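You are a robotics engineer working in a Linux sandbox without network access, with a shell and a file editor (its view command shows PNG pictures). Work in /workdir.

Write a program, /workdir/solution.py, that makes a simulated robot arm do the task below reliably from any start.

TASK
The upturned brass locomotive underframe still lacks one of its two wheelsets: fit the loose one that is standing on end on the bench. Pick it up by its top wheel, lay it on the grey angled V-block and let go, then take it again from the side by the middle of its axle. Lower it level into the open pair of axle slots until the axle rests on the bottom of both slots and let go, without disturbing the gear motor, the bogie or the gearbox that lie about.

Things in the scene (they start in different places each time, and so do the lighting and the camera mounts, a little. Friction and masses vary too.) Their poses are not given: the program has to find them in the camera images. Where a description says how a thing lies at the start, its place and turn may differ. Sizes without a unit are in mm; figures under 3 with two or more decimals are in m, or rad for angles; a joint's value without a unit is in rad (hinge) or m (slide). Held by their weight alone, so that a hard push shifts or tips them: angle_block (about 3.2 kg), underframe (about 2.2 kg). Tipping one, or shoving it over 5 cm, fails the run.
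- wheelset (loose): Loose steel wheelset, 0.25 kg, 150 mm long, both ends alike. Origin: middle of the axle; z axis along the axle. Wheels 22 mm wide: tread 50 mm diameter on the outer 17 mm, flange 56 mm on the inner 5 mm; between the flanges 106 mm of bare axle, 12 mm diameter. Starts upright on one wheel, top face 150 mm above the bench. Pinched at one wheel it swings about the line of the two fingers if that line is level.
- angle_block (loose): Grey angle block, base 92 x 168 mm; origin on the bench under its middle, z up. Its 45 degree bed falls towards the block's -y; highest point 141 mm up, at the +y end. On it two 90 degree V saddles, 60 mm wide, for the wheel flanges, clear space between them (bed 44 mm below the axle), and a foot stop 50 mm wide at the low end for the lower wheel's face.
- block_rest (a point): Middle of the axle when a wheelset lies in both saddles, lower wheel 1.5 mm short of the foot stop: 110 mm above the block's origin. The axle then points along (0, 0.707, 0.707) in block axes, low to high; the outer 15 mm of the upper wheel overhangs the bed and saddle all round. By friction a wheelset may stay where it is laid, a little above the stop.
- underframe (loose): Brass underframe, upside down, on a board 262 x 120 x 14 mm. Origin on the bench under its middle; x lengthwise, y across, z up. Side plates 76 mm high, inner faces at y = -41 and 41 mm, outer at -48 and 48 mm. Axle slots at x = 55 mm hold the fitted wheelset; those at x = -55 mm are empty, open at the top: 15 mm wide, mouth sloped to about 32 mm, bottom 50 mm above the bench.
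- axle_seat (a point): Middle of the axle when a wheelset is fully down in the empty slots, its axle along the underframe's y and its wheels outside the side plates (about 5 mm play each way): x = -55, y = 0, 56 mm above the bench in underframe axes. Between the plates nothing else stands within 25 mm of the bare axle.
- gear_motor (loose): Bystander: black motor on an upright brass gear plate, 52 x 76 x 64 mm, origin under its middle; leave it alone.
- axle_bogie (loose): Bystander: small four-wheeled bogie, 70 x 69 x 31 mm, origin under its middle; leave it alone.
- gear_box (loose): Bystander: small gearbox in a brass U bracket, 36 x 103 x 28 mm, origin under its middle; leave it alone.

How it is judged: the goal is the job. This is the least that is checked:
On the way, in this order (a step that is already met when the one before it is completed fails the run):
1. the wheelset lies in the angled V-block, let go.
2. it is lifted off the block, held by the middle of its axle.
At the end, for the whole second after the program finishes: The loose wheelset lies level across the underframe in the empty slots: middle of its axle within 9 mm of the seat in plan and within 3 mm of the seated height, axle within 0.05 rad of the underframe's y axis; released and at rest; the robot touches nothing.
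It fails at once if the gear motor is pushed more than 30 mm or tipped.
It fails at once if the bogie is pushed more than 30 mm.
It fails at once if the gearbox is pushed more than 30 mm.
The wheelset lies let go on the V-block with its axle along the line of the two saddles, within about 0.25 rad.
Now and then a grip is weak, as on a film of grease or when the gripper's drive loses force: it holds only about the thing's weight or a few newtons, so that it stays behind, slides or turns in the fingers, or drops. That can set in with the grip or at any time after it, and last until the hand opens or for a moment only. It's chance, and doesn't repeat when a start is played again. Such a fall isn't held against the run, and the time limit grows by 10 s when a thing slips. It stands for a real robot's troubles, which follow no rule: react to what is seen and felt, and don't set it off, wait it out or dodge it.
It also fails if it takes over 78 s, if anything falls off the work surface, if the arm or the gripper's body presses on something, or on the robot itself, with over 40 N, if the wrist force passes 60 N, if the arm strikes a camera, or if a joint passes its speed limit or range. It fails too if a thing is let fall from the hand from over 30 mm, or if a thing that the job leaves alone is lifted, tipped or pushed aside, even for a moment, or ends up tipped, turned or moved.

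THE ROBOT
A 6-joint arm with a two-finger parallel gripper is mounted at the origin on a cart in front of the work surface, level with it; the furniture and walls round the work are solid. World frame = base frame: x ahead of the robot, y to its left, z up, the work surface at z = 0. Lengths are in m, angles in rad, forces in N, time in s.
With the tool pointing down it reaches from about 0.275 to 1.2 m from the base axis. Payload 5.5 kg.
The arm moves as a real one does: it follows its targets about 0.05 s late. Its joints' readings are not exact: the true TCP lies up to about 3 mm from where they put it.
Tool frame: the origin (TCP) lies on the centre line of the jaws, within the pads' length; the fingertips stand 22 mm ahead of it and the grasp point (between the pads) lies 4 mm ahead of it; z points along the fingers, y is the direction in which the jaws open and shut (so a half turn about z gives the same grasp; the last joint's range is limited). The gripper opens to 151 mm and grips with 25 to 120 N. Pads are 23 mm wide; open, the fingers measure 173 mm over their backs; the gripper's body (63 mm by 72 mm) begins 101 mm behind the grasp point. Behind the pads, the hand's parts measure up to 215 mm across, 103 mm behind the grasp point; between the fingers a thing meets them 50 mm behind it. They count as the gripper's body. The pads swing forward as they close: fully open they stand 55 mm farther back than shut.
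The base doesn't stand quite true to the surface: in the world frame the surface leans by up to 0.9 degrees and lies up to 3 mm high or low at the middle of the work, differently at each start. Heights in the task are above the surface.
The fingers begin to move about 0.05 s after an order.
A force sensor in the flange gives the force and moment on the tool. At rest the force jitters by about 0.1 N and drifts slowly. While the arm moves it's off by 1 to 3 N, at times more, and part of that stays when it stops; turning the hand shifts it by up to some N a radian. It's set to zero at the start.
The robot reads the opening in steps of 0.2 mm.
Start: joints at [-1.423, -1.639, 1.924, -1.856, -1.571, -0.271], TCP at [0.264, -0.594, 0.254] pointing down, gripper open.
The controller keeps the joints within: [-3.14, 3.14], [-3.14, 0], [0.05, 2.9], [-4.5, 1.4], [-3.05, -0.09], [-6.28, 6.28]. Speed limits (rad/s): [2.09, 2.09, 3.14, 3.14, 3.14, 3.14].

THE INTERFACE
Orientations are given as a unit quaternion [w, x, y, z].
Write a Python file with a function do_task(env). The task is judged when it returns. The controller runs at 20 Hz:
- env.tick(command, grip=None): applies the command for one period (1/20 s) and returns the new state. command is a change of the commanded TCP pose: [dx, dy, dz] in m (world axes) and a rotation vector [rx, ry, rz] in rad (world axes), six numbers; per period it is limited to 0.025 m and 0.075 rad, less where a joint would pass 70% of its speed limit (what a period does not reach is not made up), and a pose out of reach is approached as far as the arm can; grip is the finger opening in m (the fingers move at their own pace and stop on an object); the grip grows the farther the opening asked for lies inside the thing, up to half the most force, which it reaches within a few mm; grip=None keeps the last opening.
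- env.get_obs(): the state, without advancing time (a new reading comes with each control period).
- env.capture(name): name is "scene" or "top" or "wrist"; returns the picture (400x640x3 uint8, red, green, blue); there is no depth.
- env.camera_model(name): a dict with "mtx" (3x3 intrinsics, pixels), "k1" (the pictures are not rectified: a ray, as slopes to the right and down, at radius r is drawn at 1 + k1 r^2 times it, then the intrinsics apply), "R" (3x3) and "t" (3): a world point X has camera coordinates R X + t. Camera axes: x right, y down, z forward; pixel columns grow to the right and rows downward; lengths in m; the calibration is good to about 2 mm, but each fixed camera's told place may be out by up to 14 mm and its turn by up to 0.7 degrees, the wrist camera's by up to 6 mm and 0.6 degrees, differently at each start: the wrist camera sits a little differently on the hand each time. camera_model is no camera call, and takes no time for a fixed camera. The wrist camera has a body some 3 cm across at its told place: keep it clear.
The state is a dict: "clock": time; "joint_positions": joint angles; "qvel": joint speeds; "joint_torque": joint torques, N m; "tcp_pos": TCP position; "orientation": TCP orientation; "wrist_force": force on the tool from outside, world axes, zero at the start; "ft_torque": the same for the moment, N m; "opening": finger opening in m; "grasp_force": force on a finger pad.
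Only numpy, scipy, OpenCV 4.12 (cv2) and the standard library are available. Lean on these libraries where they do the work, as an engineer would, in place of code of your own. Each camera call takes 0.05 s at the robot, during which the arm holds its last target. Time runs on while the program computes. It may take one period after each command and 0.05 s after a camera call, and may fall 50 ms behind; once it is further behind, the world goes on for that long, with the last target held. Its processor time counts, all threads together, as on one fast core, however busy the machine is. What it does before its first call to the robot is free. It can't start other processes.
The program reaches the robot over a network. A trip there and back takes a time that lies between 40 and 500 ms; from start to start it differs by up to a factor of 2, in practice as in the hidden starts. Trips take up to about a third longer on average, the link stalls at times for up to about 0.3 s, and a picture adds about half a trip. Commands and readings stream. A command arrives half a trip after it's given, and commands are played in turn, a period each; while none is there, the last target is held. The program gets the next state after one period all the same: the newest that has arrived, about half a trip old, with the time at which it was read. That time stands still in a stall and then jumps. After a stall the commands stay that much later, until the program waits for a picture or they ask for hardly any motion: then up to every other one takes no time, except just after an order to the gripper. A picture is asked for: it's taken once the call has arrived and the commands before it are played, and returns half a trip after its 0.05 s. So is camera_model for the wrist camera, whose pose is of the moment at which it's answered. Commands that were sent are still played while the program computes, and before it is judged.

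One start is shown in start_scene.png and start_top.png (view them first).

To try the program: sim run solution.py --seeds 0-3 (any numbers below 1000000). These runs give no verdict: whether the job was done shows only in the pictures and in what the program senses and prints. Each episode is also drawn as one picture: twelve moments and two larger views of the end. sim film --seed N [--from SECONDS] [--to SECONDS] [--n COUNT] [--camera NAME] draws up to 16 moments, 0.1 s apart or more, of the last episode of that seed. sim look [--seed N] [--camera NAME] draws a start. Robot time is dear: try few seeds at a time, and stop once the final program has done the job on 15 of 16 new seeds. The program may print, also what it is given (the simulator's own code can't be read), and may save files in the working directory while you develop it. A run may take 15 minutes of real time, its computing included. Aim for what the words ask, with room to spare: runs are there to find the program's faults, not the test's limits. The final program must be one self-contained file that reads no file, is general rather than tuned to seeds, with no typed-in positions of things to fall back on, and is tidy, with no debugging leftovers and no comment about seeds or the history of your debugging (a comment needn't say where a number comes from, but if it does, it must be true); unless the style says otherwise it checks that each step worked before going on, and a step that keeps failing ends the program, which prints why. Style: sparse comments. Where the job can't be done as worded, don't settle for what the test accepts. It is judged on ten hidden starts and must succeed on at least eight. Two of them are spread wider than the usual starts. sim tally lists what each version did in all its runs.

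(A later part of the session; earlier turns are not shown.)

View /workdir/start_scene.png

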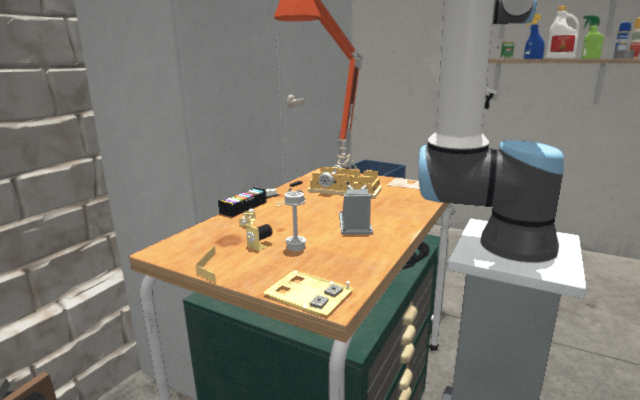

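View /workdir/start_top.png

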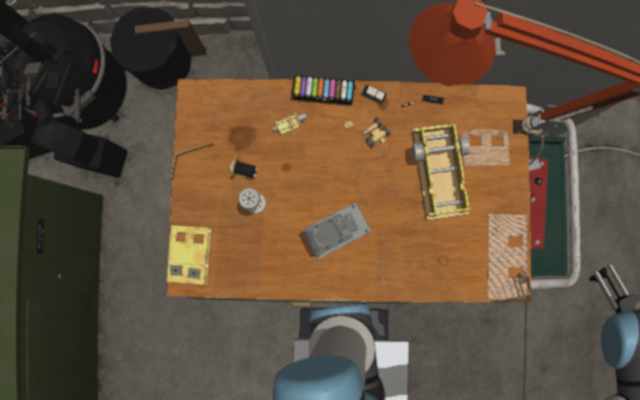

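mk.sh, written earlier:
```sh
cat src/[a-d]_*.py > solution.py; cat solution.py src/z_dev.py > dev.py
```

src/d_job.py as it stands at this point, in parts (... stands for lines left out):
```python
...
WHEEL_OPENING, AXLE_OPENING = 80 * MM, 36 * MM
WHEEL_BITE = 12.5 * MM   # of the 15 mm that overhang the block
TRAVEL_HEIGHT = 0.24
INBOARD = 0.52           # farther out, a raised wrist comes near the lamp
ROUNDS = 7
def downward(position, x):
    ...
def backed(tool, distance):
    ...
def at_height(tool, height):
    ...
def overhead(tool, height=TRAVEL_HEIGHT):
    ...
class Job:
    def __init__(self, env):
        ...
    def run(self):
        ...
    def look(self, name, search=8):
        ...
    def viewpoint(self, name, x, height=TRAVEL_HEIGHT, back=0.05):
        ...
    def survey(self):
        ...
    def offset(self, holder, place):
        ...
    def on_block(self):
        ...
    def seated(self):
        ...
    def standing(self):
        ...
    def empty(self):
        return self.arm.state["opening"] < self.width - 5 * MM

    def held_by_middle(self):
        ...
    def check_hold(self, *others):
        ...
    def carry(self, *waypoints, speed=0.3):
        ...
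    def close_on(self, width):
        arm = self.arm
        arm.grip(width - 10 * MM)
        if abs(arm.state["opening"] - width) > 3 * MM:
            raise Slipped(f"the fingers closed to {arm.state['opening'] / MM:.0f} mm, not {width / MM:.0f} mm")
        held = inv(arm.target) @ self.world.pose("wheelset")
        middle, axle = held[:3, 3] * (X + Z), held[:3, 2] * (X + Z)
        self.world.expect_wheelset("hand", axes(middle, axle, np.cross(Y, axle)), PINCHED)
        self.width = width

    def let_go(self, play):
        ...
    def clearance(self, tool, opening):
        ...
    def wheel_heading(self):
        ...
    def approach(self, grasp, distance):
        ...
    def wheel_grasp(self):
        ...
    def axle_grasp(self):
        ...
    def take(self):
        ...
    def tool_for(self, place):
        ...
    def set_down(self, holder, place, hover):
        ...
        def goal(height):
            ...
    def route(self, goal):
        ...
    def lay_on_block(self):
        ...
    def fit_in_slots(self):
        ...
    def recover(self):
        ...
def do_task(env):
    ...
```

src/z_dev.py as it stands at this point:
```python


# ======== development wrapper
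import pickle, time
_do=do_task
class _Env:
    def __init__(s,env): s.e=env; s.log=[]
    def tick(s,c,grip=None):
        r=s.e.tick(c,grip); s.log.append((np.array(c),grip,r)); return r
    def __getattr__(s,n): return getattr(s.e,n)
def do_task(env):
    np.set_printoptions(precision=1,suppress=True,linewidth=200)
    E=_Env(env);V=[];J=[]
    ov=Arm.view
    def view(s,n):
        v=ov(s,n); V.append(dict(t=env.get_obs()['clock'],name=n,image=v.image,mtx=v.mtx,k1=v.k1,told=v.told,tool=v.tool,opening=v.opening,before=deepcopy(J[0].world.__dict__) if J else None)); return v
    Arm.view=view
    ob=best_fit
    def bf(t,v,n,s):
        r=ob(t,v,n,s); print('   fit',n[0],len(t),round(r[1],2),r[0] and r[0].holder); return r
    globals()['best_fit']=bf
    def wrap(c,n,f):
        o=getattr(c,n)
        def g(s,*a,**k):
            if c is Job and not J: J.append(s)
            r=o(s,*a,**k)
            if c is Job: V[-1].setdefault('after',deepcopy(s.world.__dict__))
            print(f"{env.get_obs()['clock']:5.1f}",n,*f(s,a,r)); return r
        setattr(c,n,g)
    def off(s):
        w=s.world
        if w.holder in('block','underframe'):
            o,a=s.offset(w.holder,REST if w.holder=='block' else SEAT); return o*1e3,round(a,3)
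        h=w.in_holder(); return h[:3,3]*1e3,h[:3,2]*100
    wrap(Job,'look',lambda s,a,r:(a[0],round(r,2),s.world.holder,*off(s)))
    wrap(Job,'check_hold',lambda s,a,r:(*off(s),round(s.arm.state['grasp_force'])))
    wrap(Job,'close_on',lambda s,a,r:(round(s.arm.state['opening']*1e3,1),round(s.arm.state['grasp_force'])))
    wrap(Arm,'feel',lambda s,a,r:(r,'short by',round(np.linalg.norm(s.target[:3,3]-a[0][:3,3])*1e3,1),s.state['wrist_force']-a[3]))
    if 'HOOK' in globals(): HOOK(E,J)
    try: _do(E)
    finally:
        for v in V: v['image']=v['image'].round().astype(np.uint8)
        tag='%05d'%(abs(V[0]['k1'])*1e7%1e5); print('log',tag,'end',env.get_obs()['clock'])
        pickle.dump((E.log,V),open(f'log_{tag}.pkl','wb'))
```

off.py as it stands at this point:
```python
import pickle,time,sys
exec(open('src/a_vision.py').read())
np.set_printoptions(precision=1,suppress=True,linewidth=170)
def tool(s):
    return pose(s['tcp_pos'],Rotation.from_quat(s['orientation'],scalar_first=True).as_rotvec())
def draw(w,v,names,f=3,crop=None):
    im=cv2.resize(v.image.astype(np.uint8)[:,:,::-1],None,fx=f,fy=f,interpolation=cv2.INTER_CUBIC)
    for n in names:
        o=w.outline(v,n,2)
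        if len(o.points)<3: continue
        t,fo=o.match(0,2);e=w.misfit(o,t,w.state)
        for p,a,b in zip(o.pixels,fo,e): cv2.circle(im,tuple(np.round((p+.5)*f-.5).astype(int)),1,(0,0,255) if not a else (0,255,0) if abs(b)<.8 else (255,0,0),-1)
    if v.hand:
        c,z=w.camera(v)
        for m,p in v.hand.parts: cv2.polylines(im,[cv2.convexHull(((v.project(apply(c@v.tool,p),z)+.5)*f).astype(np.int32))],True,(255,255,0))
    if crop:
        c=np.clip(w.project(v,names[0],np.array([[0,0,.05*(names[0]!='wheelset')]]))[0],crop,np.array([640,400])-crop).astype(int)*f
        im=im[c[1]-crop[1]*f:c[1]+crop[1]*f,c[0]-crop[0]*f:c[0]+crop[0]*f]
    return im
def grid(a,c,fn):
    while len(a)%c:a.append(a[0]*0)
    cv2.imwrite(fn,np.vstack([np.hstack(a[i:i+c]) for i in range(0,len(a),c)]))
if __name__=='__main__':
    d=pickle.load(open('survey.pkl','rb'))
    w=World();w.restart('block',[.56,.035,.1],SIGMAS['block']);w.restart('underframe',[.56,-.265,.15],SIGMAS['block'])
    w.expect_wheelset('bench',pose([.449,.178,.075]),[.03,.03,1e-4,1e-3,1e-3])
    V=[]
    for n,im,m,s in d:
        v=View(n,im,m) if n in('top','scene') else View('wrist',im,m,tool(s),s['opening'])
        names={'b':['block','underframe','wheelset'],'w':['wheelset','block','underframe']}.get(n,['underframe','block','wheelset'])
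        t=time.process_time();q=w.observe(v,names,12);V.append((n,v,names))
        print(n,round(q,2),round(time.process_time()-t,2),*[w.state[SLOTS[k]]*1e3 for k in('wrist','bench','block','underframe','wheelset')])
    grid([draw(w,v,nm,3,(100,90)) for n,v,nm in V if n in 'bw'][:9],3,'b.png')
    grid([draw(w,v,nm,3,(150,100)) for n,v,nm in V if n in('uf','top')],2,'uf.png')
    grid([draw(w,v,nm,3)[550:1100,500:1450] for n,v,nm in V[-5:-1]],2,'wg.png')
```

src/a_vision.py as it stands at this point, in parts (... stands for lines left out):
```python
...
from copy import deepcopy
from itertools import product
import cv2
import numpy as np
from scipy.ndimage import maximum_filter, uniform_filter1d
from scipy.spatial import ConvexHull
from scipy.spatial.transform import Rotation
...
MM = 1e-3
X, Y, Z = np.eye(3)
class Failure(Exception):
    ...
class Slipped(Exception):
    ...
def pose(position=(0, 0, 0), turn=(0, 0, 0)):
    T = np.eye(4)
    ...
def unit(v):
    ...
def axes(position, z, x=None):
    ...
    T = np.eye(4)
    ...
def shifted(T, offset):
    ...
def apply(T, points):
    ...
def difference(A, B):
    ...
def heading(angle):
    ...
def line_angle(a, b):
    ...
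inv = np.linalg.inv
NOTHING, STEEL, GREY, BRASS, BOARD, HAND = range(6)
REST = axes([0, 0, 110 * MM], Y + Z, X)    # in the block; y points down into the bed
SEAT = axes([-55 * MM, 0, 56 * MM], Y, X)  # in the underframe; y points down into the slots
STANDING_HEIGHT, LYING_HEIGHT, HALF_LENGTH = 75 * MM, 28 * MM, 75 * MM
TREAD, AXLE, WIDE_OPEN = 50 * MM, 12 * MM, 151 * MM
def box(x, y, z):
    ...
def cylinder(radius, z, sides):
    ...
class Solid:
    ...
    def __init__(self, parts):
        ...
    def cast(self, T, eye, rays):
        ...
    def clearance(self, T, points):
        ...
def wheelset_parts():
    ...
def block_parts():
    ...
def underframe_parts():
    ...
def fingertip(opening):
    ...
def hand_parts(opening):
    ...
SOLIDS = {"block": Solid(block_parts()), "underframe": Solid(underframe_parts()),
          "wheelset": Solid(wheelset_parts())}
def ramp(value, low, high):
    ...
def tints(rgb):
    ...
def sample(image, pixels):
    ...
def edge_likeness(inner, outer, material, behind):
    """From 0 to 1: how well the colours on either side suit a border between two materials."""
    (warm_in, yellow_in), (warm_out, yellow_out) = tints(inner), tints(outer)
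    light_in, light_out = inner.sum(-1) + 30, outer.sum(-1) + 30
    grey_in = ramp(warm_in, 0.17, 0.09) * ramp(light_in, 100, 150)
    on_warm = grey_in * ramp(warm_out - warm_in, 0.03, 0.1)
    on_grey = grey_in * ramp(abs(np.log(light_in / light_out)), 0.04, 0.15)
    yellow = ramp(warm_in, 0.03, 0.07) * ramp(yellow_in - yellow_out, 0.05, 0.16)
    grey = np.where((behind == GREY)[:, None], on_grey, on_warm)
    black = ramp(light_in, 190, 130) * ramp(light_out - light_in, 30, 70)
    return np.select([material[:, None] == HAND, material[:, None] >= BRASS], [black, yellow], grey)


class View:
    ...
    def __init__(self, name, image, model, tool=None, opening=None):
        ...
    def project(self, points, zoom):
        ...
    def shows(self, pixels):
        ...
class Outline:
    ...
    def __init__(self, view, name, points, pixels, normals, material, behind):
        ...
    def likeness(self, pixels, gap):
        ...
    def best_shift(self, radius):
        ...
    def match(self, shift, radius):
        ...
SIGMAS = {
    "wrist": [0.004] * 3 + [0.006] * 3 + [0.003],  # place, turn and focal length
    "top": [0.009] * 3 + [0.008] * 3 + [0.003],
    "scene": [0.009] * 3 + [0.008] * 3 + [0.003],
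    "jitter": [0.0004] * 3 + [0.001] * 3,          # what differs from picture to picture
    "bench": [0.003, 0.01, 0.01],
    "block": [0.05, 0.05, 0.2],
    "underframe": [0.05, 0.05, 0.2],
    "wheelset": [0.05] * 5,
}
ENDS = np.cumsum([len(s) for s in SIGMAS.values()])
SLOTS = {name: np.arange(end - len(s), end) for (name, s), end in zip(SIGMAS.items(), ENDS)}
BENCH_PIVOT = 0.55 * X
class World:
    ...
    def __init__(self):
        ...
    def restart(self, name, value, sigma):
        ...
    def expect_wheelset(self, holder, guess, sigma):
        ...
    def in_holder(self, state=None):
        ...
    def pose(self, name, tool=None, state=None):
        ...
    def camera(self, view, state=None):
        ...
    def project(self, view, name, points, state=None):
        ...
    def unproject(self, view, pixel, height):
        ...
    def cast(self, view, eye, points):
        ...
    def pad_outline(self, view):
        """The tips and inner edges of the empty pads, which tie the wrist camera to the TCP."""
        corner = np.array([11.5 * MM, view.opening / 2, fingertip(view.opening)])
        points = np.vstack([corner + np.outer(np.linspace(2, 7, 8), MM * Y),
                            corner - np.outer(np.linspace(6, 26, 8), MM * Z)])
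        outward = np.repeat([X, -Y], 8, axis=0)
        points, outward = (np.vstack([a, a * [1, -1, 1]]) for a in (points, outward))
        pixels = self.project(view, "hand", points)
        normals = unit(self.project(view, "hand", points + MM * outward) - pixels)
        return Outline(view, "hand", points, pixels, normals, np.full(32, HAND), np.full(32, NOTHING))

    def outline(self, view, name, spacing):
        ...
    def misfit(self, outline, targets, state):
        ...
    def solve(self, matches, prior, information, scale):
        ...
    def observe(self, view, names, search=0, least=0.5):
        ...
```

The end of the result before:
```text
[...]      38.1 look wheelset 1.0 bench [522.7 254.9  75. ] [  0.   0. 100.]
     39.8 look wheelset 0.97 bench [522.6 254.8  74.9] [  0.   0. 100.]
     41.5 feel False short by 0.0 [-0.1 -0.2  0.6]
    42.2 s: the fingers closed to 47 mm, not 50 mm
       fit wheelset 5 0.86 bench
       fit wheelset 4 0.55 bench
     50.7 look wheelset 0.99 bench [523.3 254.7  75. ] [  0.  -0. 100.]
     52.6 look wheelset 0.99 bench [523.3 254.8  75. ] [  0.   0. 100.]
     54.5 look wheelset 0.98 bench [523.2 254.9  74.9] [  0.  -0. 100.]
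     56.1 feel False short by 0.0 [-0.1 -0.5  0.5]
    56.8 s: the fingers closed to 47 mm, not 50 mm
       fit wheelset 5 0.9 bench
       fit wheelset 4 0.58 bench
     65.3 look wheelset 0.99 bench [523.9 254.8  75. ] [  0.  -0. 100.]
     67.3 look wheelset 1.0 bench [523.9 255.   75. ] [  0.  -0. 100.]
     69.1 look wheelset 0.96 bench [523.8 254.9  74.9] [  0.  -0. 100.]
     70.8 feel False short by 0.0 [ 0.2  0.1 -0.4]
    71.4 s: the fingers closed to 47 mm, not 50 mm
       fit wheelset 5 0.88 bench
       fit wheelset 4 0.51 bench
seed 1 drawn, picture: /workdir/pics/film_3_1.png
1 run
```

```bash
cd /workdir; ls *.pkl; cat > tr.py <<'E'
import pickle,sys,numpy as np
np.set_printoptions(precision=2,suppress=True,linewidth=200)
L,V=pickle.load(open(sys.argv[1],'rb'))
for c,g,s in L:
    if float(sys.argv[2])<s['clock']<float(sys.argv[3]): print(f"{s['clock']:.2f}",c[:3]*1e3,g,s['tcp_pos']*1e3,f"{s['opening']*1e3:.1f} {s['grasp_force']:.1f}",s['wrist_force'],s['ft_torque'])
E
python3 tr.py log_*.pkl 12.3 13.5
```

```text
probe.pkl
survey.pkl
Traceback (most recent call last):
  File "/workdir/tr.py", line 3, in <module>
    L,V=pickle.load(open(sys.argv[1],'rb'))
                    ~~~~^^^^^^^^^^^^^^^^^^
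FileNotFoundError: [Errno 2] No such file or directory: 'log_*.pkl'
```

```bash
cd /workdir; cat > ed.py <<'E'
def edit(f,*pairs):
    s=open('src/'+f).read()
    for a,b in zip(pairs[::2],pairs[1::2]):
        assert a in s,a
        s=s.replace(a,b)
    open('src/'+f,'w').write(s)
E
python3 - <<'E'
from ed import edit
edit('d_job.py','self.width - 5 * MM','self.width - 8 * MM','arm.grip(width - 10 * MM)','arm.grip(width - 12 * MM)',
'if abs(arm.state["opening"] - width) > 3 * MM:','if not -7 * MM < arm.state["opening"] - width < 3 * MM:')
edit('z_dev.py',"s.log.append((np.array(c),grip,r)); return r","s.log.append((np.array(c),grip,r))\n        if r['clock']>75 and not s.saved: s.saved=1; s.save()\n        return r",
"s.log=[]","s.log=[]; s.saved=0","    try: _do(E)\n    finally:\n","    def save():\n","'wb'))\n","'wb'))\n    E.save=save\n    try: _do(E)\n    finally: save()\n")
E
sh mk.sh; sim run dev.py --seeds 1
```

```text
seed 1: ran (40.79 s, 1.52 s of it while the program computed)
  peaks (forces smoothed over 0.04 s; joint_speed as a share of its limit): {'wrist_N': 14.66, 'joint_speed': 0.55}
  printed:
       fit underframe 2 0.71 None
       fit block 2 0.92 None
       fit wheelset 4 0.9 bench
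      4.0 look underframe 0.67 bench [522.7 251.7  75. ] [  0.  -0. 100.]
      5.7 look block 0.89 bench [522.  253.2  75. ] [  0.  -0. 100.]
      8.0 look block 0.99 bench [521.5 254.3  75. ] [ -0.   0. 100.]
      9.6 look wheelset 0.93 bench [521.7 254.6  75. ] [  0.   0. 100.]
     10.8 look wheelset 0.96 bench [521.5 254.6  75. ] [  0.   0. 100.]
     12.5 feel False short by 0.0 [-0.4  0.3  0.6]
     13.2 close_on 46.8 63
       fit wheelset 1 0.99 hand
     14.2 check_hold [-1.4  0.  82.5] [  -0.     0.1 -100. ] 63
       fit wheelset 1 0.97 hand
     17.0 check_hold [-0.9  0.2 83.6] [  -0.4    0.1 -100. ] 63
     19.5 feel False short by 0.0 [ 0.4 -0.8 -0.2]
     20.4 feel True short by 7.9 [-2.9 -2.2  1.3]
     22.0 look wheelset 0.89 block [-1.  -2.5 -5.1] 0.004
     25.7 look wheelset 0.56 block [ 0.4 -2.4 -1.7] 0.006
     27.6 feel False short by 0.0 [-0.   1.8 -0.8]
     28.2 close_on 7.6 62
       fit wheelset 1 0.86 hand
     29.4 check_hold [-0.1  0.1  6.5] [100.   -0.1   1.8] 61
       fit wheelset 1 0.78 hand
     31.8 check_hold [-0.4  0.2  8.4] [100.   -0.2   0.1] 61
     35.2 feel False short by 0.0 [-0.1  0.3  0.2]
     36.9 feel True short by 4.4 [ 0.  -0.8  1.5]
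     39.4 look wheelset 0.83 underframe [ 0.4  0.2 -0.5] 0.016
    The wheelset is seated.
    log 31455 end 39.4083
seed 1 drawn, picture: /workdir/pics/film_4_1.png
1 run
```

```bash
cd /workdir; cat > show.py <<'E'
from off import *
def load(f):
    L,V=pickle.load(open(f,'rb'));out=[]
    for d in V:
        v=View(d['name'],d['image'],dict(mtx=d['mtx'],k1=d['k1'],R=d['told'][:3,:3],t=d['told'][:3,3]),d['tool'],d['opening']);v.image=d['image'].astype(np.float32);v.d=d;out.append(v)
    return out
if __name__=='__main__':
    a=[]
    for v in load(sys.argv[1]):
        if float(sys.argv[2])<v.d['t']<float(sys.argv[3]) and (v.d.get('after') or v.d['before']):
            w=World();w.__dict__=v.d.get('after') or v.d['before'];print(round(v.d['t'],1),*[w.state[SLOTS[k]]*1e3 for k in('wrist','bench','block','underframe')])
            im=draw(w,v,list(SOLIDS)+(['hand'] if v.hand else []),2)[:600,340:940].copy();cv2.putText(im,'%.1f'%v.d['t'],(5,20),0,.7,(255,255,255),2);a.append(im)
    grid(a,3,'m.png')
E
python3 show.py log_31455.pkl 9 50; python3 tr.py log_31455.pkl 19.7 20.9;python3 tr.py log_31455.pkl 36.2 37.4
```

View /workdir/m.png

View /workdir/pics/film_4_1.png

```text
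9.6 [-4.8  2.9  0.6 -5.  -1.3 -3.   0.4] [-1.4 -0.4  7.8] [ 617.9   24.9 6368. ] [ 482.1 -209.2  -97.2]
10.8 [-4.8  2.9  0.4 -5.2 -1.3 -2.5  0.3] [-1.6 -0.7  7.6] [ 617.9   25.  6368.2] [ 482.1 -209.1  -96.7]
14.2 [-4.9  3.   0.6 -5.  -1.3 -2.7  0.3] [-1.4 -0.7  7.8] [ 617.9   25.  6368. ] [ 482.1 -209.2  -96.8]
17.0 [-4.6  2.9 -0.4 -5.8 -1.8 -2.6  0.7] [-2.3 -0.7  7.5] [ 617.7   25.2 6368.4] [ 482.  -208.9  -96.6]
22.0 [-4.7  2.9 -0.4 -5.7 -1.7 -2.9  0.8] [-2.3 -0.6  7.8] [ 617.5   25.2 6368.2] [ 481.8 -208.9  -96.8]
25.6 [-4.6  2.9 -0.2 -5.5 -2.4 -3.2  1. ] [-2.1 -1.1  7.9] [ 617.3   25.2 6368.1] [ 481.7 -209.   -96.7]
29.4 [-4.6  2.9 -0.1 -5.5 -2.4 -3.2  1.1] [-2.1 -1.1  7.9] [ 617.3   25.2 6368. ] [ 481.6 -209.   -96.8]
31.7 [-4.4  2.8 -0.4 -5.6 -2.9 -3.9  0.4] [-2.1 -2.1  8.2] [ 617.2   25.  6367.8] [ 481.5 -209.   -96.6]
39.3 [-4.3  2.8 -0.4 -5.5 -3.3 -4.1  0.5] [-2.1 -2.5  8.7] [ 617.1   25.  6367.9] [ 481.4 -208.9  -96.9]
19.73 [-0.02  0.18 -0.18] None [615.09  82.48 169.3 ] 46.8 62.8 [ 2.39  9.67 -5.53] [3.27 0.25 0.13]
19.78 [-0.02  0.18 -0.18] None [615.09  82.48 169.3 ] 46.8 62.8 [ 2.38  9.46 -5.3 ] [3.28 0.24 0.13]
19.81 [-0.02  0.18 -0.18] None [615.09  82.48 169.3 ] 46.8 62.8 [ 2.45  9.26 -5.29] [3.27 0.26 0.13]
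19.88 [-0.02  0.18 -0.18] None [615.1   82.48 169.3 ] 46.8 62.8 [ 2.6   9.45 -5.35] [3.26 0.25 0.13]
19.93 [-0.02  0.18 -0.18] None [615.1   82.56 169.24] 46.8 62.8 [ 2.48  9.51 -5.66] [3.25 0.25 0.13]
19.98 [-0.02  0.18 -0.18] None [615.08  82.72 169.07] 46.8 62.8 [ 1.96  9.04 -4.95] [3.05 0.33 0.03]
20.02 [-0.02  0.18 -0.18] None [615.05  82.85 168.91] 46.8 62.9 [ 1.14  8.47 -4.1 ] [ 2.5   0.54 -0.23]
20.07 [-0.02  0.18 -0.18] None [615.02  82.96 168.78] 46.8 62.9 [ 0.07  7.14 -2.95] [ 1.92  0.76 -0.48]
20.13 [-0.02  0.18 -0.18] None [614.98  83.08 168.63] 46.8 62.9 [-0.83  6.34 -1.58] [ 1.28  1.01 -0.79]
20.18 [ 0.08 -0.82  0.82] None [614.95  83.18 168.52] 46.8 63.0 [-1.57  5.27 -0.62] [ 0.7   1.22 -1.04]
20.23 [0. 0. 0.] None [614.93  83.27 168.41] 46.8 63.0 [-2.25  4.49  0.5 ] [ 0.    1.36 -1.26]
20.27 [0. 0. 0.] None [614.92  83.33 168.33] 46.8 63.1 [-2.87  3.55  1.81] [-0.58  1.49 -1.45]
20.33 [0. 0. 0.] None [614.93  83.42 168.25] 46.8 63.1 [-3.51  2.8   2.48] [-1.19  1.65 -1.64]
20.38 [0. 0. 0.] None [614.86  83.07 168.46] 46.8 63.0 [-1.16  6.75 -2.5 ] [ 1.62  1.29 -0.99]
20.43 [0. 0. 0.] None [614.86  82.98 168.59] 46.8 63.0 [-0.45  7.32 -4.2 ] [ 2.06  1.12 -0.77]
20.48 [0. 0. 0.] 0.07200000000000001 [614.84  82.99 168.57] 46.8 63.0 [-0.62  7.16 -3.95] [ 1.94  1.07 -0.74]
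20.52 [0. 0. 0.] 0.07200000000000001 [614.84  82.99 168.56] 46.8 63.0 [-0.47  7.17 -3.64] [ 1.88  1.08 -0.76]
20.58 [0. 0. 0.] 0.07200000000000001 [614.85  83.   168.56] 46.8 63.0 [-0.88  6.95 -3.53] [ 1.84  1.07 -0.75]
20.62 [0. 0. 0.] 0.07200000000000001 [614.85  83.   168.56] 46.8 63.0 [-0.66  6.82 -3.81] [ 1.82  1.07 -0.77]
20.68 [0. 0. 0.] 0.07200000000000001 [614.84  83.   168.55] 48.4 30.9 [-0.45  7.24 -3.27] [ 1.84  1.02 -0.72]
20.73 [0. 0. 0.] 0.07200000000000001 [615.02  83.08 168.66] 55.7 0.0 [ 2.15  9.62 -2.21] [2.27 0.18 0.15]
20.78 [0. 0. 0.] 0.07200000000000001 [615.22  83.16 168.82] 65.1 0.0 [ 2.17  9.57 -2.17] [2.28 0.16 0.15]
20.82 [0. 0. 0.] 0.07200000000000001 [615.24  83.17 168.85] 70.2 0.0 [ 2.13  9.69 -2.26] [2.28 0.18 0.14]
20.88 [0. 0. 0.] 0.07200000000000001 [615.25  83.19 168.86] 72.0 0.0 [ 2.04  9.6  -2.6 ] [2.28 0.18 0.14]
36.23 [-0.   -0.   -0.25] None [ 426.87 -202.9    64.46] 7.4 60.8 [-4.7  11.53 -2.42] [ 0.07 -0.01  0.14]
36.29 [-0.   -0.   -0.25] None [ 426.87 -202.9    64.17] 7.4 60.8 [-4.8  11.95 -2.17] [ 0.08 -0.02  0.14]
36.34 [-0.   -0.   -0.25] None [ 426.86 -202.9    63.92] 7.4 60.8 [-4.74 11.49 -2.53] [ 0.06 -0.01  0.14]
36.38 [-0.   -0.   -0.25] None [ 426.86 -202.9    63.71] 7.4 60.8 [-4.7  11.44 -2.1 ] [ 0.07 -0.02  0.15]
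36.43 [-0.   -0.   -0.25] None [ 426.87 -202.91   63.47] 7.4 60.9 [-4.75 11.35 -1.57] [0.11 0.04 0.14]
36.48 [-0.   -0.   -0.25] None [ 426.9  -202.95   63.27] 7.4 61.1 [-4.94 11.94 -0.02] [0.17 0.12 0.14]
36.54 [-0.   -0.   -0.25] None [ 427.03 -203.08   63.14] 7.4 61.8 [-5.7  12.69  4.57] [0.4  0.38 0.13]
36.59 [0.01 0.   1.18] None [ 427.16 -203.23   63.06] 7.4 62.3 [-5.94 12.7   7.06] [0.58 0.55 0.12]
36.64 [0. 0. 0.] None [ 427.29 -203.36   62.98] 7.4 62.7 [-6.1  13.14 10.35] [0.75 0.73 0.12]
36.68 [0. 0. 0.] None [ 427.39 -203.48   62.92] 7.4 63.1 [-6.66 13.55 13.43] [0.9  0.86 0.12]
36.73 [0. 0. 0.] None [ 427.53 -203.61   62.86] 7.4 63.6 [-6.91 13.96 16.37] [1.06 1.01 0.12]
36.79 [0. 0. 0.] None [ 427.43 -203.52   63.27] 7.4 61.1 [-4.26 10.45 -1.29] [-0.15 -0.09  0.13]
36.83 [0. 0. 0.] None [ 427.2  -203.26   63.38] 7.4 61.0 [-4.67 10.82 -1.45] [-0.03 -0.03  0.15]
36.88 [0. 0. 0.] None [ 427.08 -203.14   63.29] 7.4 61.0 [-4.7  10.63 -0.96] [-0.08 -0.08  0.16]
36.94 [0. 0. 0.] 0.026000000000000002 [ 427.06 -203.12   63.26] 7.4 61.1 [-4.7  10.97  0.16] [-0.06 -0.07  0.15]
36.97 [0. 0. 0.] 0.026000000000000002 [ 427.06 -203.12   63.25] 7.4 61.2 [-4.22 11.02  0.23] [-0.05 -0.07  0.15]
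37.03 [0. 0. 0.] 0.026000000000000002 [ 427.06 -203.12   63.25] 7.4 61.2 [-4.3  10.8   0.24] [-0.03 -0.06  0.15]
37.09 [0. 0. 0.] 0.026000000000000002 [ 427.06 -203.12   63.25] 7.4 61.2 [-4.4  10.57  0.49] [-0.02 -0.06  0.14]
37.13 [0. 0. 0.] 0.026000000000000002 [ 427.05 -203.12   63.24] 9.2 39.7 [-4.76 11.   -1.98] [ 0.02 -0.01  0.14]
37.19 [0. 0. 0.] 0.026000000000000002 [ 426.98 -203.03   63.16] 17.7 0.0 [-4.71 11.09  0.21] [ 0.07 -0.01  0.14]
37.24 [0. 0. 0.] 0.026000000000000002 [ 427.03 -203.08   63.21] 25.1 0.0 [-4.5  10.91  0.27] [ 0.06 -0.01  0.13]
37.28 [0.01 0.   1.5 ] None [ 427.05 -203.1    63.23] 25.9 0.0 [-4.88 10.87  0.2 ] [ 0.06 -0.01  0.14]
37.34 [0.02 0.   3.  ] None [ 427.05 -203.11   63.24] 26.1 0.0 [-4.51 11.21  0.08] [ 0.07 -0.03  0.14]
37.39 [0.04 0.01 4.5 ] None [ 427.05 -203.11   63.24] 26.1 0.0 [-4.65 11.09  0.07] [ 0.07 -0.01  0.14]
```

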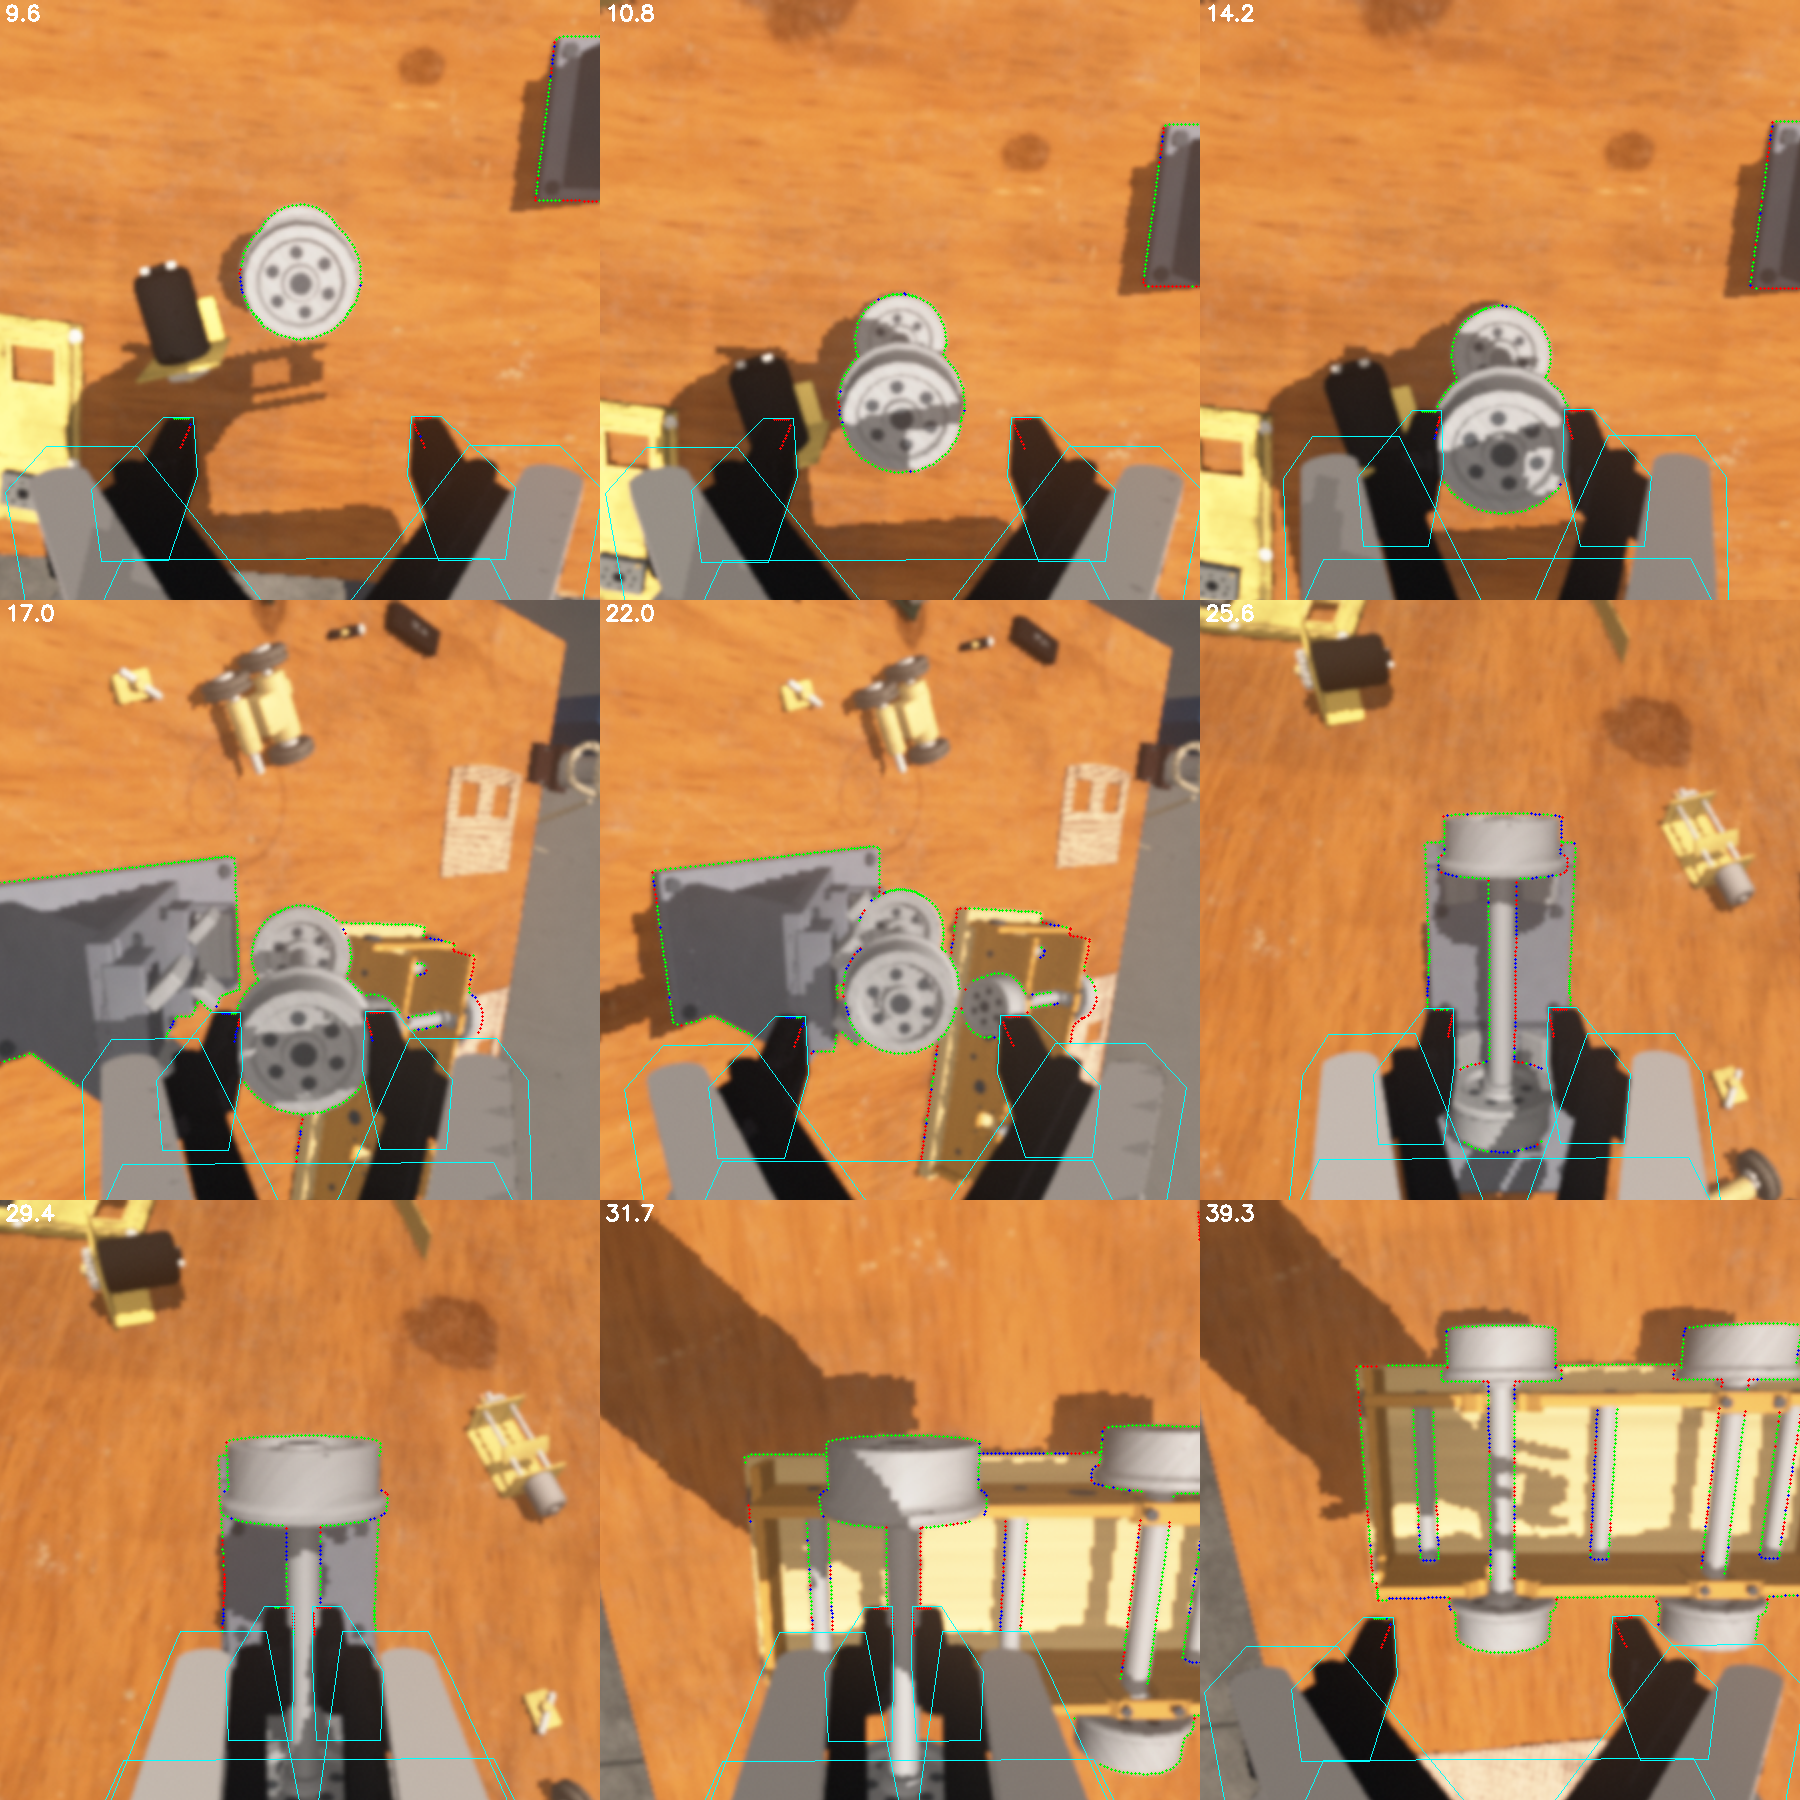

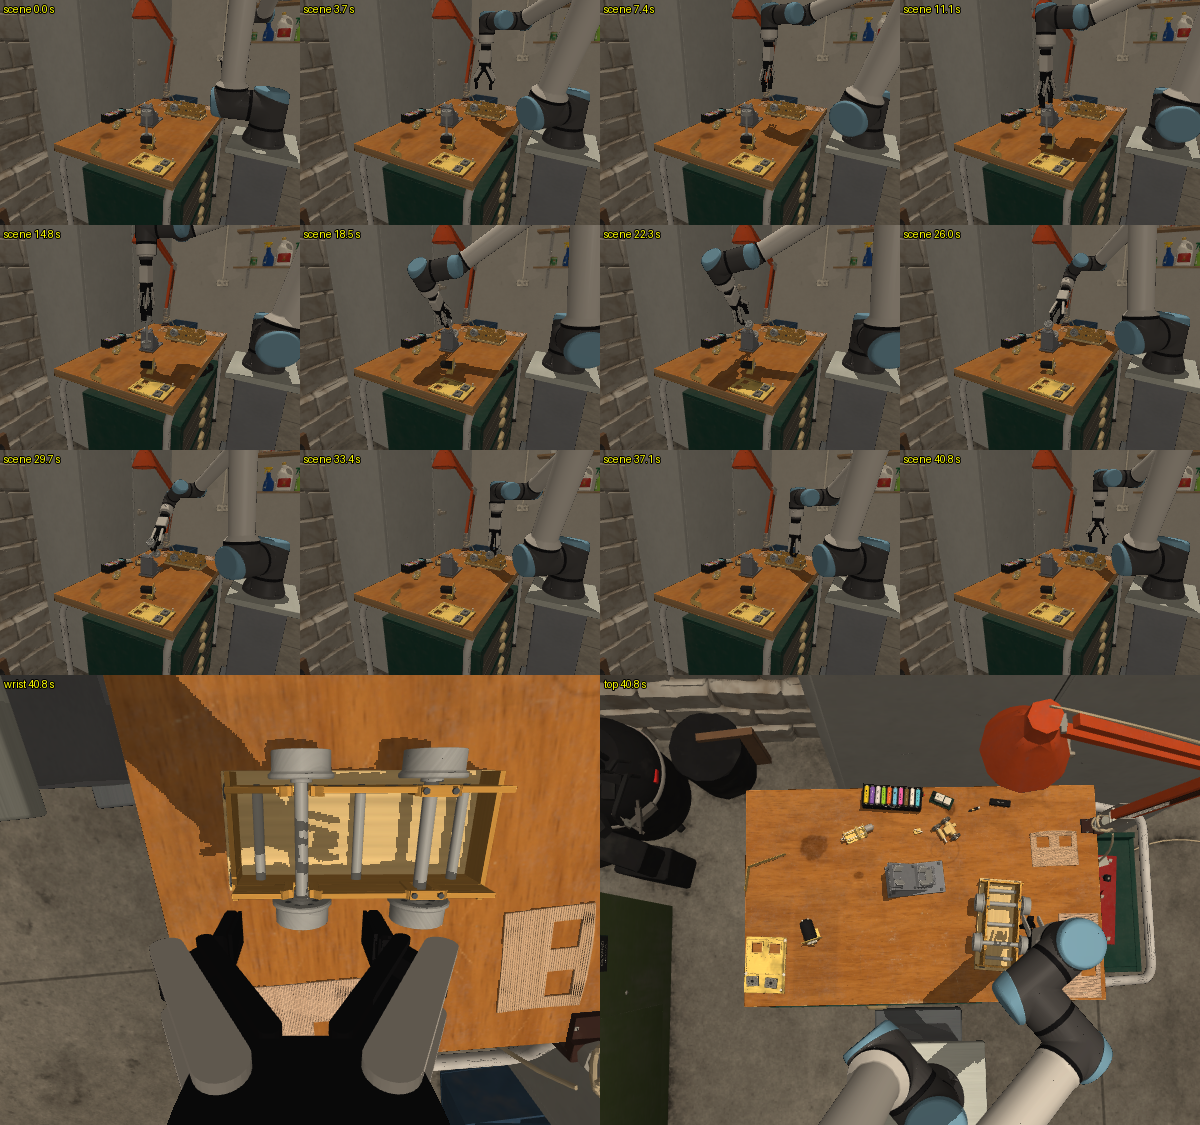

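```bash
cd /workdir; python3 - <<'E'
from ed import edit
edit('a_vision.py','corner - np.outer(np.linspace(6, 26, 8), MM * Z)','corner - np.outer(np.linspace(3, 19, 8), MM * X)',
'ramp(light_in, 190, 130) * ramp(light_out - light_in, 30, 70)','ramp(light_in, 300, 240) * ramp(light_out / light_in, 1.15, 1.5)')
edit('z_dev.py',"        pickle.dump(","""        gap=[]
        for _,_,s in E.log[::2]:
            F=[pose(turn=np.pi*Z)]
            for a,l in zip(s['joint_positions'],LINKS): F.append(F[-1]@pose(turn=a*Z)@l)
            gap.append((min(np.hypot(max(0,np.hypot(f[0,3]-.77,f[1,3]+.15)-.075),max(0,.61-f[2,3]))-.075 for f in F[3:6]),s['clock']))
        print('lamp gap %.3f at %.1f'%min(gap))
        pickle.dump(""")
E
sh mk.sh; sim run dev.py --seeds 2-5
```

```text
seed 2: stopped at 78.00 s: out of time (78.0 s, 4.64 s of it while the program computed)
  peaks (forces smoothed over 0.04 s; joint_speed as a share of its limit): {'wrist_N': 10.88, 'joint_speed': 0.55}
  printed:
       fit underframe 2 0.77 None
       fit block 2 0.94 None
       fit wheelset 4 0.91 bench
      3.8 look underframe 0.75 bench [532.2 303.4  75. ] [  0.  -0. 100.]
      5.3 look block 0.96 bench [533.  301.3  75. ] [  0.  -0. 100.]
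      7.6 look block 0.99 bench [533.5 302.7  75. ] [ -0.   0. 100.]
      9.0 look wheelset 0.93 bench [533.1 302.8  74.9] [ -0.   0. 100.]
     10.2 look wheelset 0.96 bench [532.9 302.8  74.9] [ -0.   0. 100.]
     11.7 feel False short by 0.0 [-0.1  0.3  0.2]
     12.3 close_on 46.8 63
       fit wheelset 1 0.95 hand
     13.1 check_hold [-1.6  0.  82.9] [  -0.3    0.2 -100. ] 63
       fit wheelset 1 0.97 hand
     15.6 check_hold [-1.4 -0.3 83.2] [  -0.4    0.1 -100. ] 63
     18.0 feel False short by 0.0 [-0.2 -0.7 -1.2]
     18.9 feel True short by 7.6 [-3.  -3.4  2.7]
     20.4 look wheelset 0.83 block [ 0.  -1.6 -1.6] 0.009
     23.5 look wheelset 0 block [ 0.  -1.6 -1.6] 0.009
    23.4 s: the wheelset is not where it was expected
       fit wheelset 7 0.7 block
       fit wheelset 4 0.61 bench
     29.6 look wheelset 0.62 block [-0.5 -1.2 -3.1] 0.026
     31.6 look wheelset 0.61 block [-0.5 -1.3 -3.3] 0.023
     33.8 look wheelset 0 block [-0.5 -1.3 -3.3] 0.023
    33.8 s: the wheelset is not where it was expected
       fit wheelset 7 0.69 block
       fit wheelset 4 0.61 bench
     40.0 look wheelset 0.61 block [-0.6 -0.9 -3.3] 0.027
     41.9 look wheelset 0.62 block [-0.5 -1.2 -3.4] 0.023
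     44.1 look wheelset 0 block [-0.5 -1.2 -3.4] 0.023
    44.0 s: the wheelset is not where it was expected
       fit wheelset 7 0.7 block
       fit wheelset 4 0.62 bench
     50.1 look wheelset 0.61 block [-0.3 -0.7 -3.2] 0.028
     51.9 look wheelset 0.65 block [-0.3 -1.2 -3.2] 0.023
     54.1 look wheelset 0 block [-0.3 -1.2 -3.2] 0.023
    54.0 s: the wheelset is not where it was expected
       fit wheelset 7 0.72 block
       fit wheelset 4 0.61 bench
     60.1 look wheelset 0.58 block [-0.5 -0.7 -3.2] 0.026
     61.9 look wheelset 0.61 block [-0.5 -1.1 -3.3] 0.023
     64.1 look wheelset 0 block [-0.5 -1.1 -3.3] 0.023
    64.1 s: the wheelset is not where it was expected
       fit wheelset 7 0.69 block
       fit wheelset 4 0.62 bench
     70.0 look wheelset 0.52 block [-0.2  4.   0.7] 0.083
     71.8 look wheelset 0 block [-0.2  4.   0.7] 0.083
     74.1 look wheelset 0 block [-0.2  4.   0.7] 0.083
    74.0 s: the wheelset is not where it was expected
    log 31455 end 75.0167
    lamp gap 0.072 at 43.1
       fit wheelset 7 0.68 block
       fit wheelset 4 0.61 bench
seed 3: ran (2.68 s, 0.59 s of it while the program computed)
  peaks (forces smoothed over 0.04 s; joint_speed as a share of its limit): {'wrist_N': 0.22, 'joint_speed': 0.0}
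  printed:
       fit underframe 2 0.0 None
    Stopped: the underframe was not recognised.
    log 31455 end 1.2917
    lamp gap 0.466 at 0.1
seed 4: ran (74.68 s, 3.77 s of it while the program computed)
  peaks (forces smoothed over 0.04 s; joint_speed as a share of its limit): {'wrist_N': 12.75, 'joint_speed': 0.55}
  printed:
       fit underframe 2 0.75 None
       fit block 2 0.99 None
       fit wheelset 4 0.92 bench
      3.8 look underframe 0.76 bench [540.5 236.   75. ] [  0.  -0. 100.]
      5.3 look block 0.86 bench [541.1 235.4  75. ] [  0.  -0. 100.]
      7.4 look block 0.99 bench [541.7 236.9  75. ] [ -0.   0. 100.]
      8.8 look wheelset 0.97 bench [541.2 236.   75.1] [ -0.   0. 100.]
      9.8 look wheelset 0.99 bench [540.8 235.7  75.1] [ -0.   0. 100.]
     11.4 feel False short by 0.0 [ 0.4  0.3 -0.1]
     12.0 close_on 46.8 63
       fit wheelset 1 1.0 hand
     12.8 check_hold [-1.6  0.1 83.2] [  -0.1    0.  -100. ] 63
       fit wheelset 1 0.92 hand
     15.4 check_hold [-1.  -0.  83.6] [  -0.5   -0.2 -100. ] 63
     17.0 feel False short by 0.0 [-0.5  0.4 -0.4]
     18.6 feel True short by 7.7 [-2.1 -1.9  2. ]
     20.2 look wheelset 0.81 block [-0.5 -3.1 -3.6] 0.011
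     23.4 look wheelset 0 block [-0.5 -3.1 -3.6] 0.011
    23.4 s: the wheelset is not where it was expected
       fit wheelset 6 0.67 block
       fit wheelset 4 0.7 bench
     29.6 look wheelset 0.62 block [-1.3 -1.1 -4.2] 0.03
     31.4 look wheelset 0.59 block [-1.3 -1.2 -4.6] 0.027
     33.3 look wheelset 0 block [-1.3 -1.2 -4.6] 0.027
    33.3 s: the wheelset is not where it was expected
       fit wheelset 6 0.69 block
       fit wheelset 4 0.67 bench
     39.0 look wheelset 0.64 block [-1.2 -1.4 -3.9] 0.028
     40.9 look wheelset 0.55 block [-1.2 -1.4 -4.2] 0.026
     42.9 look wheelset 0 block [-1.2 -1.4 -4.2] 0.026
    42.8 s: the wheelset is not where it was expected
       fit wheelset 6 0.69 block
       fit wheelset 4 0.66 bench
     48.3 look wheelset 0.64 block [-1.3 -1.1 -4. ] 0.03
     50.1 look wheelset 0.53 block [-1.2 -1.4 -4. ] 0.027
     52.1 look wheelset 0 block [-1.2 -1.4 -4. ] 0.027
    52.0 s: the wheelset is not where it was expected
       fit wheelset 6 0.71 block
       fit wheelset 4 0.71 bench
     57.5 look wheelset 0.63 block [-1.2 -1.  -3.9] 0.028
     59.4 look wheelset 0.51 block [-1.1 -1.4 -4. ] 0.025
     61.4 look wheelset 0.5 block [-0.9 -2.3 -2.7] 0.024
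     63.0 feel False short by 0.0 [ 0.   0.1 -1.6]
     63.6 close_on 7.8 61
       fit wheelset 1 0.82 hand
     64.6 check_hold [ 0.6 -0.1  3. ] [100.    0.    0.7] 61
       fit wheelset 1 0.76 hand
     66.6 check_hold [-0.   0.2  4.6] [100.    0.3  -0.2] 61
     69.8 feel False short by 0.0 [ 0.1  0.  -0.1]
     70.9 feel True short by 6.9 [ 0.  -0.5  2.9]
     73.2 look wheelset 0.74 underframe [ 0.4  0.6 -1.4] 0.015
    The wheelset is seated.
    log 31455 end 73.2167
    lamp gap 0.108 at 3.5
seed 5: ran (39.89 s, 1.49 s of it while the program computed)
  peaks (forces smoothed over 0.04 s; joint_speed as a share of its limit): {'wrist_N': 12.17, 'joint_speed': 0.56}
  printed:
       fit underframe 2 0.59 None
       fit block 2 0.94 None
       fit wheelset 4 0.79 bench
      4.0 look underframe 0.7 bench [626.4 207.2  75. ] [  0.   0. 100.]
      5.5 look block 0.98 bench [625.5 207.1  75. ] [  0.  -0. 100.]
      7.6 look block 0.97 bench [626.  209.8  75. ] [ -0.   0. 100.]
      9.1 look wheelset 0.83 bench [625.2 209.   75. ] [ -0.   0. 100.]
     10.6 look wheelset 0.94 bench [624.8 209.   75. ] [ -0.   0. 100.]
     12.3 feel False short by 0.0 [-0.4  0.1  0.6]
     12.9 close_on 46.8 63
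       fit wheelset 1 0.97 hand
     13.9 check_hold [-0.1  0.  83.8] [   0.4    0.1 -100. ] 68
       fit wheelset 1 0.99 hand
     16.6 check_hold [ 0.7  0.1 85.6] [  -0.2    0.  -100. ] 68
     18.8 feel False short by 0.0 [0.4 0.3 0.5]
     19.9 feel True short by 7.5 [-0.7 -1.1  0.9]
     21.4 look wheelset 0.96 block [-0.5 -2.3 -3.6] 0.005
     24.8 look wheelset 0.5 block [-1.  -2.4 -2.8] 0.014
     26.6 feel False short by 0.0 [ 0.2  0.7 -0.7]
     27.3 close_on 7.8 61
       fit wheelset 1 0.68 hand
     28.4 check_hold [ 0.6 -0.1  5.2] [100.   -0.    1.7] 61
       fit wheelset 1 0.78 hand
     30.5 check_hold [ 0.3 -0.1  6.1] [100.   -0.1  -0.1] 61
     33.9 feel False short by 0.0 [ 0.7 -0.2  0.6]
     35.7 feel True short by 4.9 [-0.8  0.   1.2]
     38.5 look wheelset 0.8 underframe [ 0.4 -0.1 -0.7] 0.006
    The wheelset is seated.
    log 31455 end 38.4667
    lamp gap 0.091 at 29.7
seed 2 drawn, picture: /workdir/pics/film_8_2.png
seed 3 drawn, picture: /workdir/pics/film_8_3.png
seed 4 drawn, picture: /workdir/pics/film_8_4.png
seed 5 drawn, picture: /workdir/pics/film_8_5.png
4 run
```

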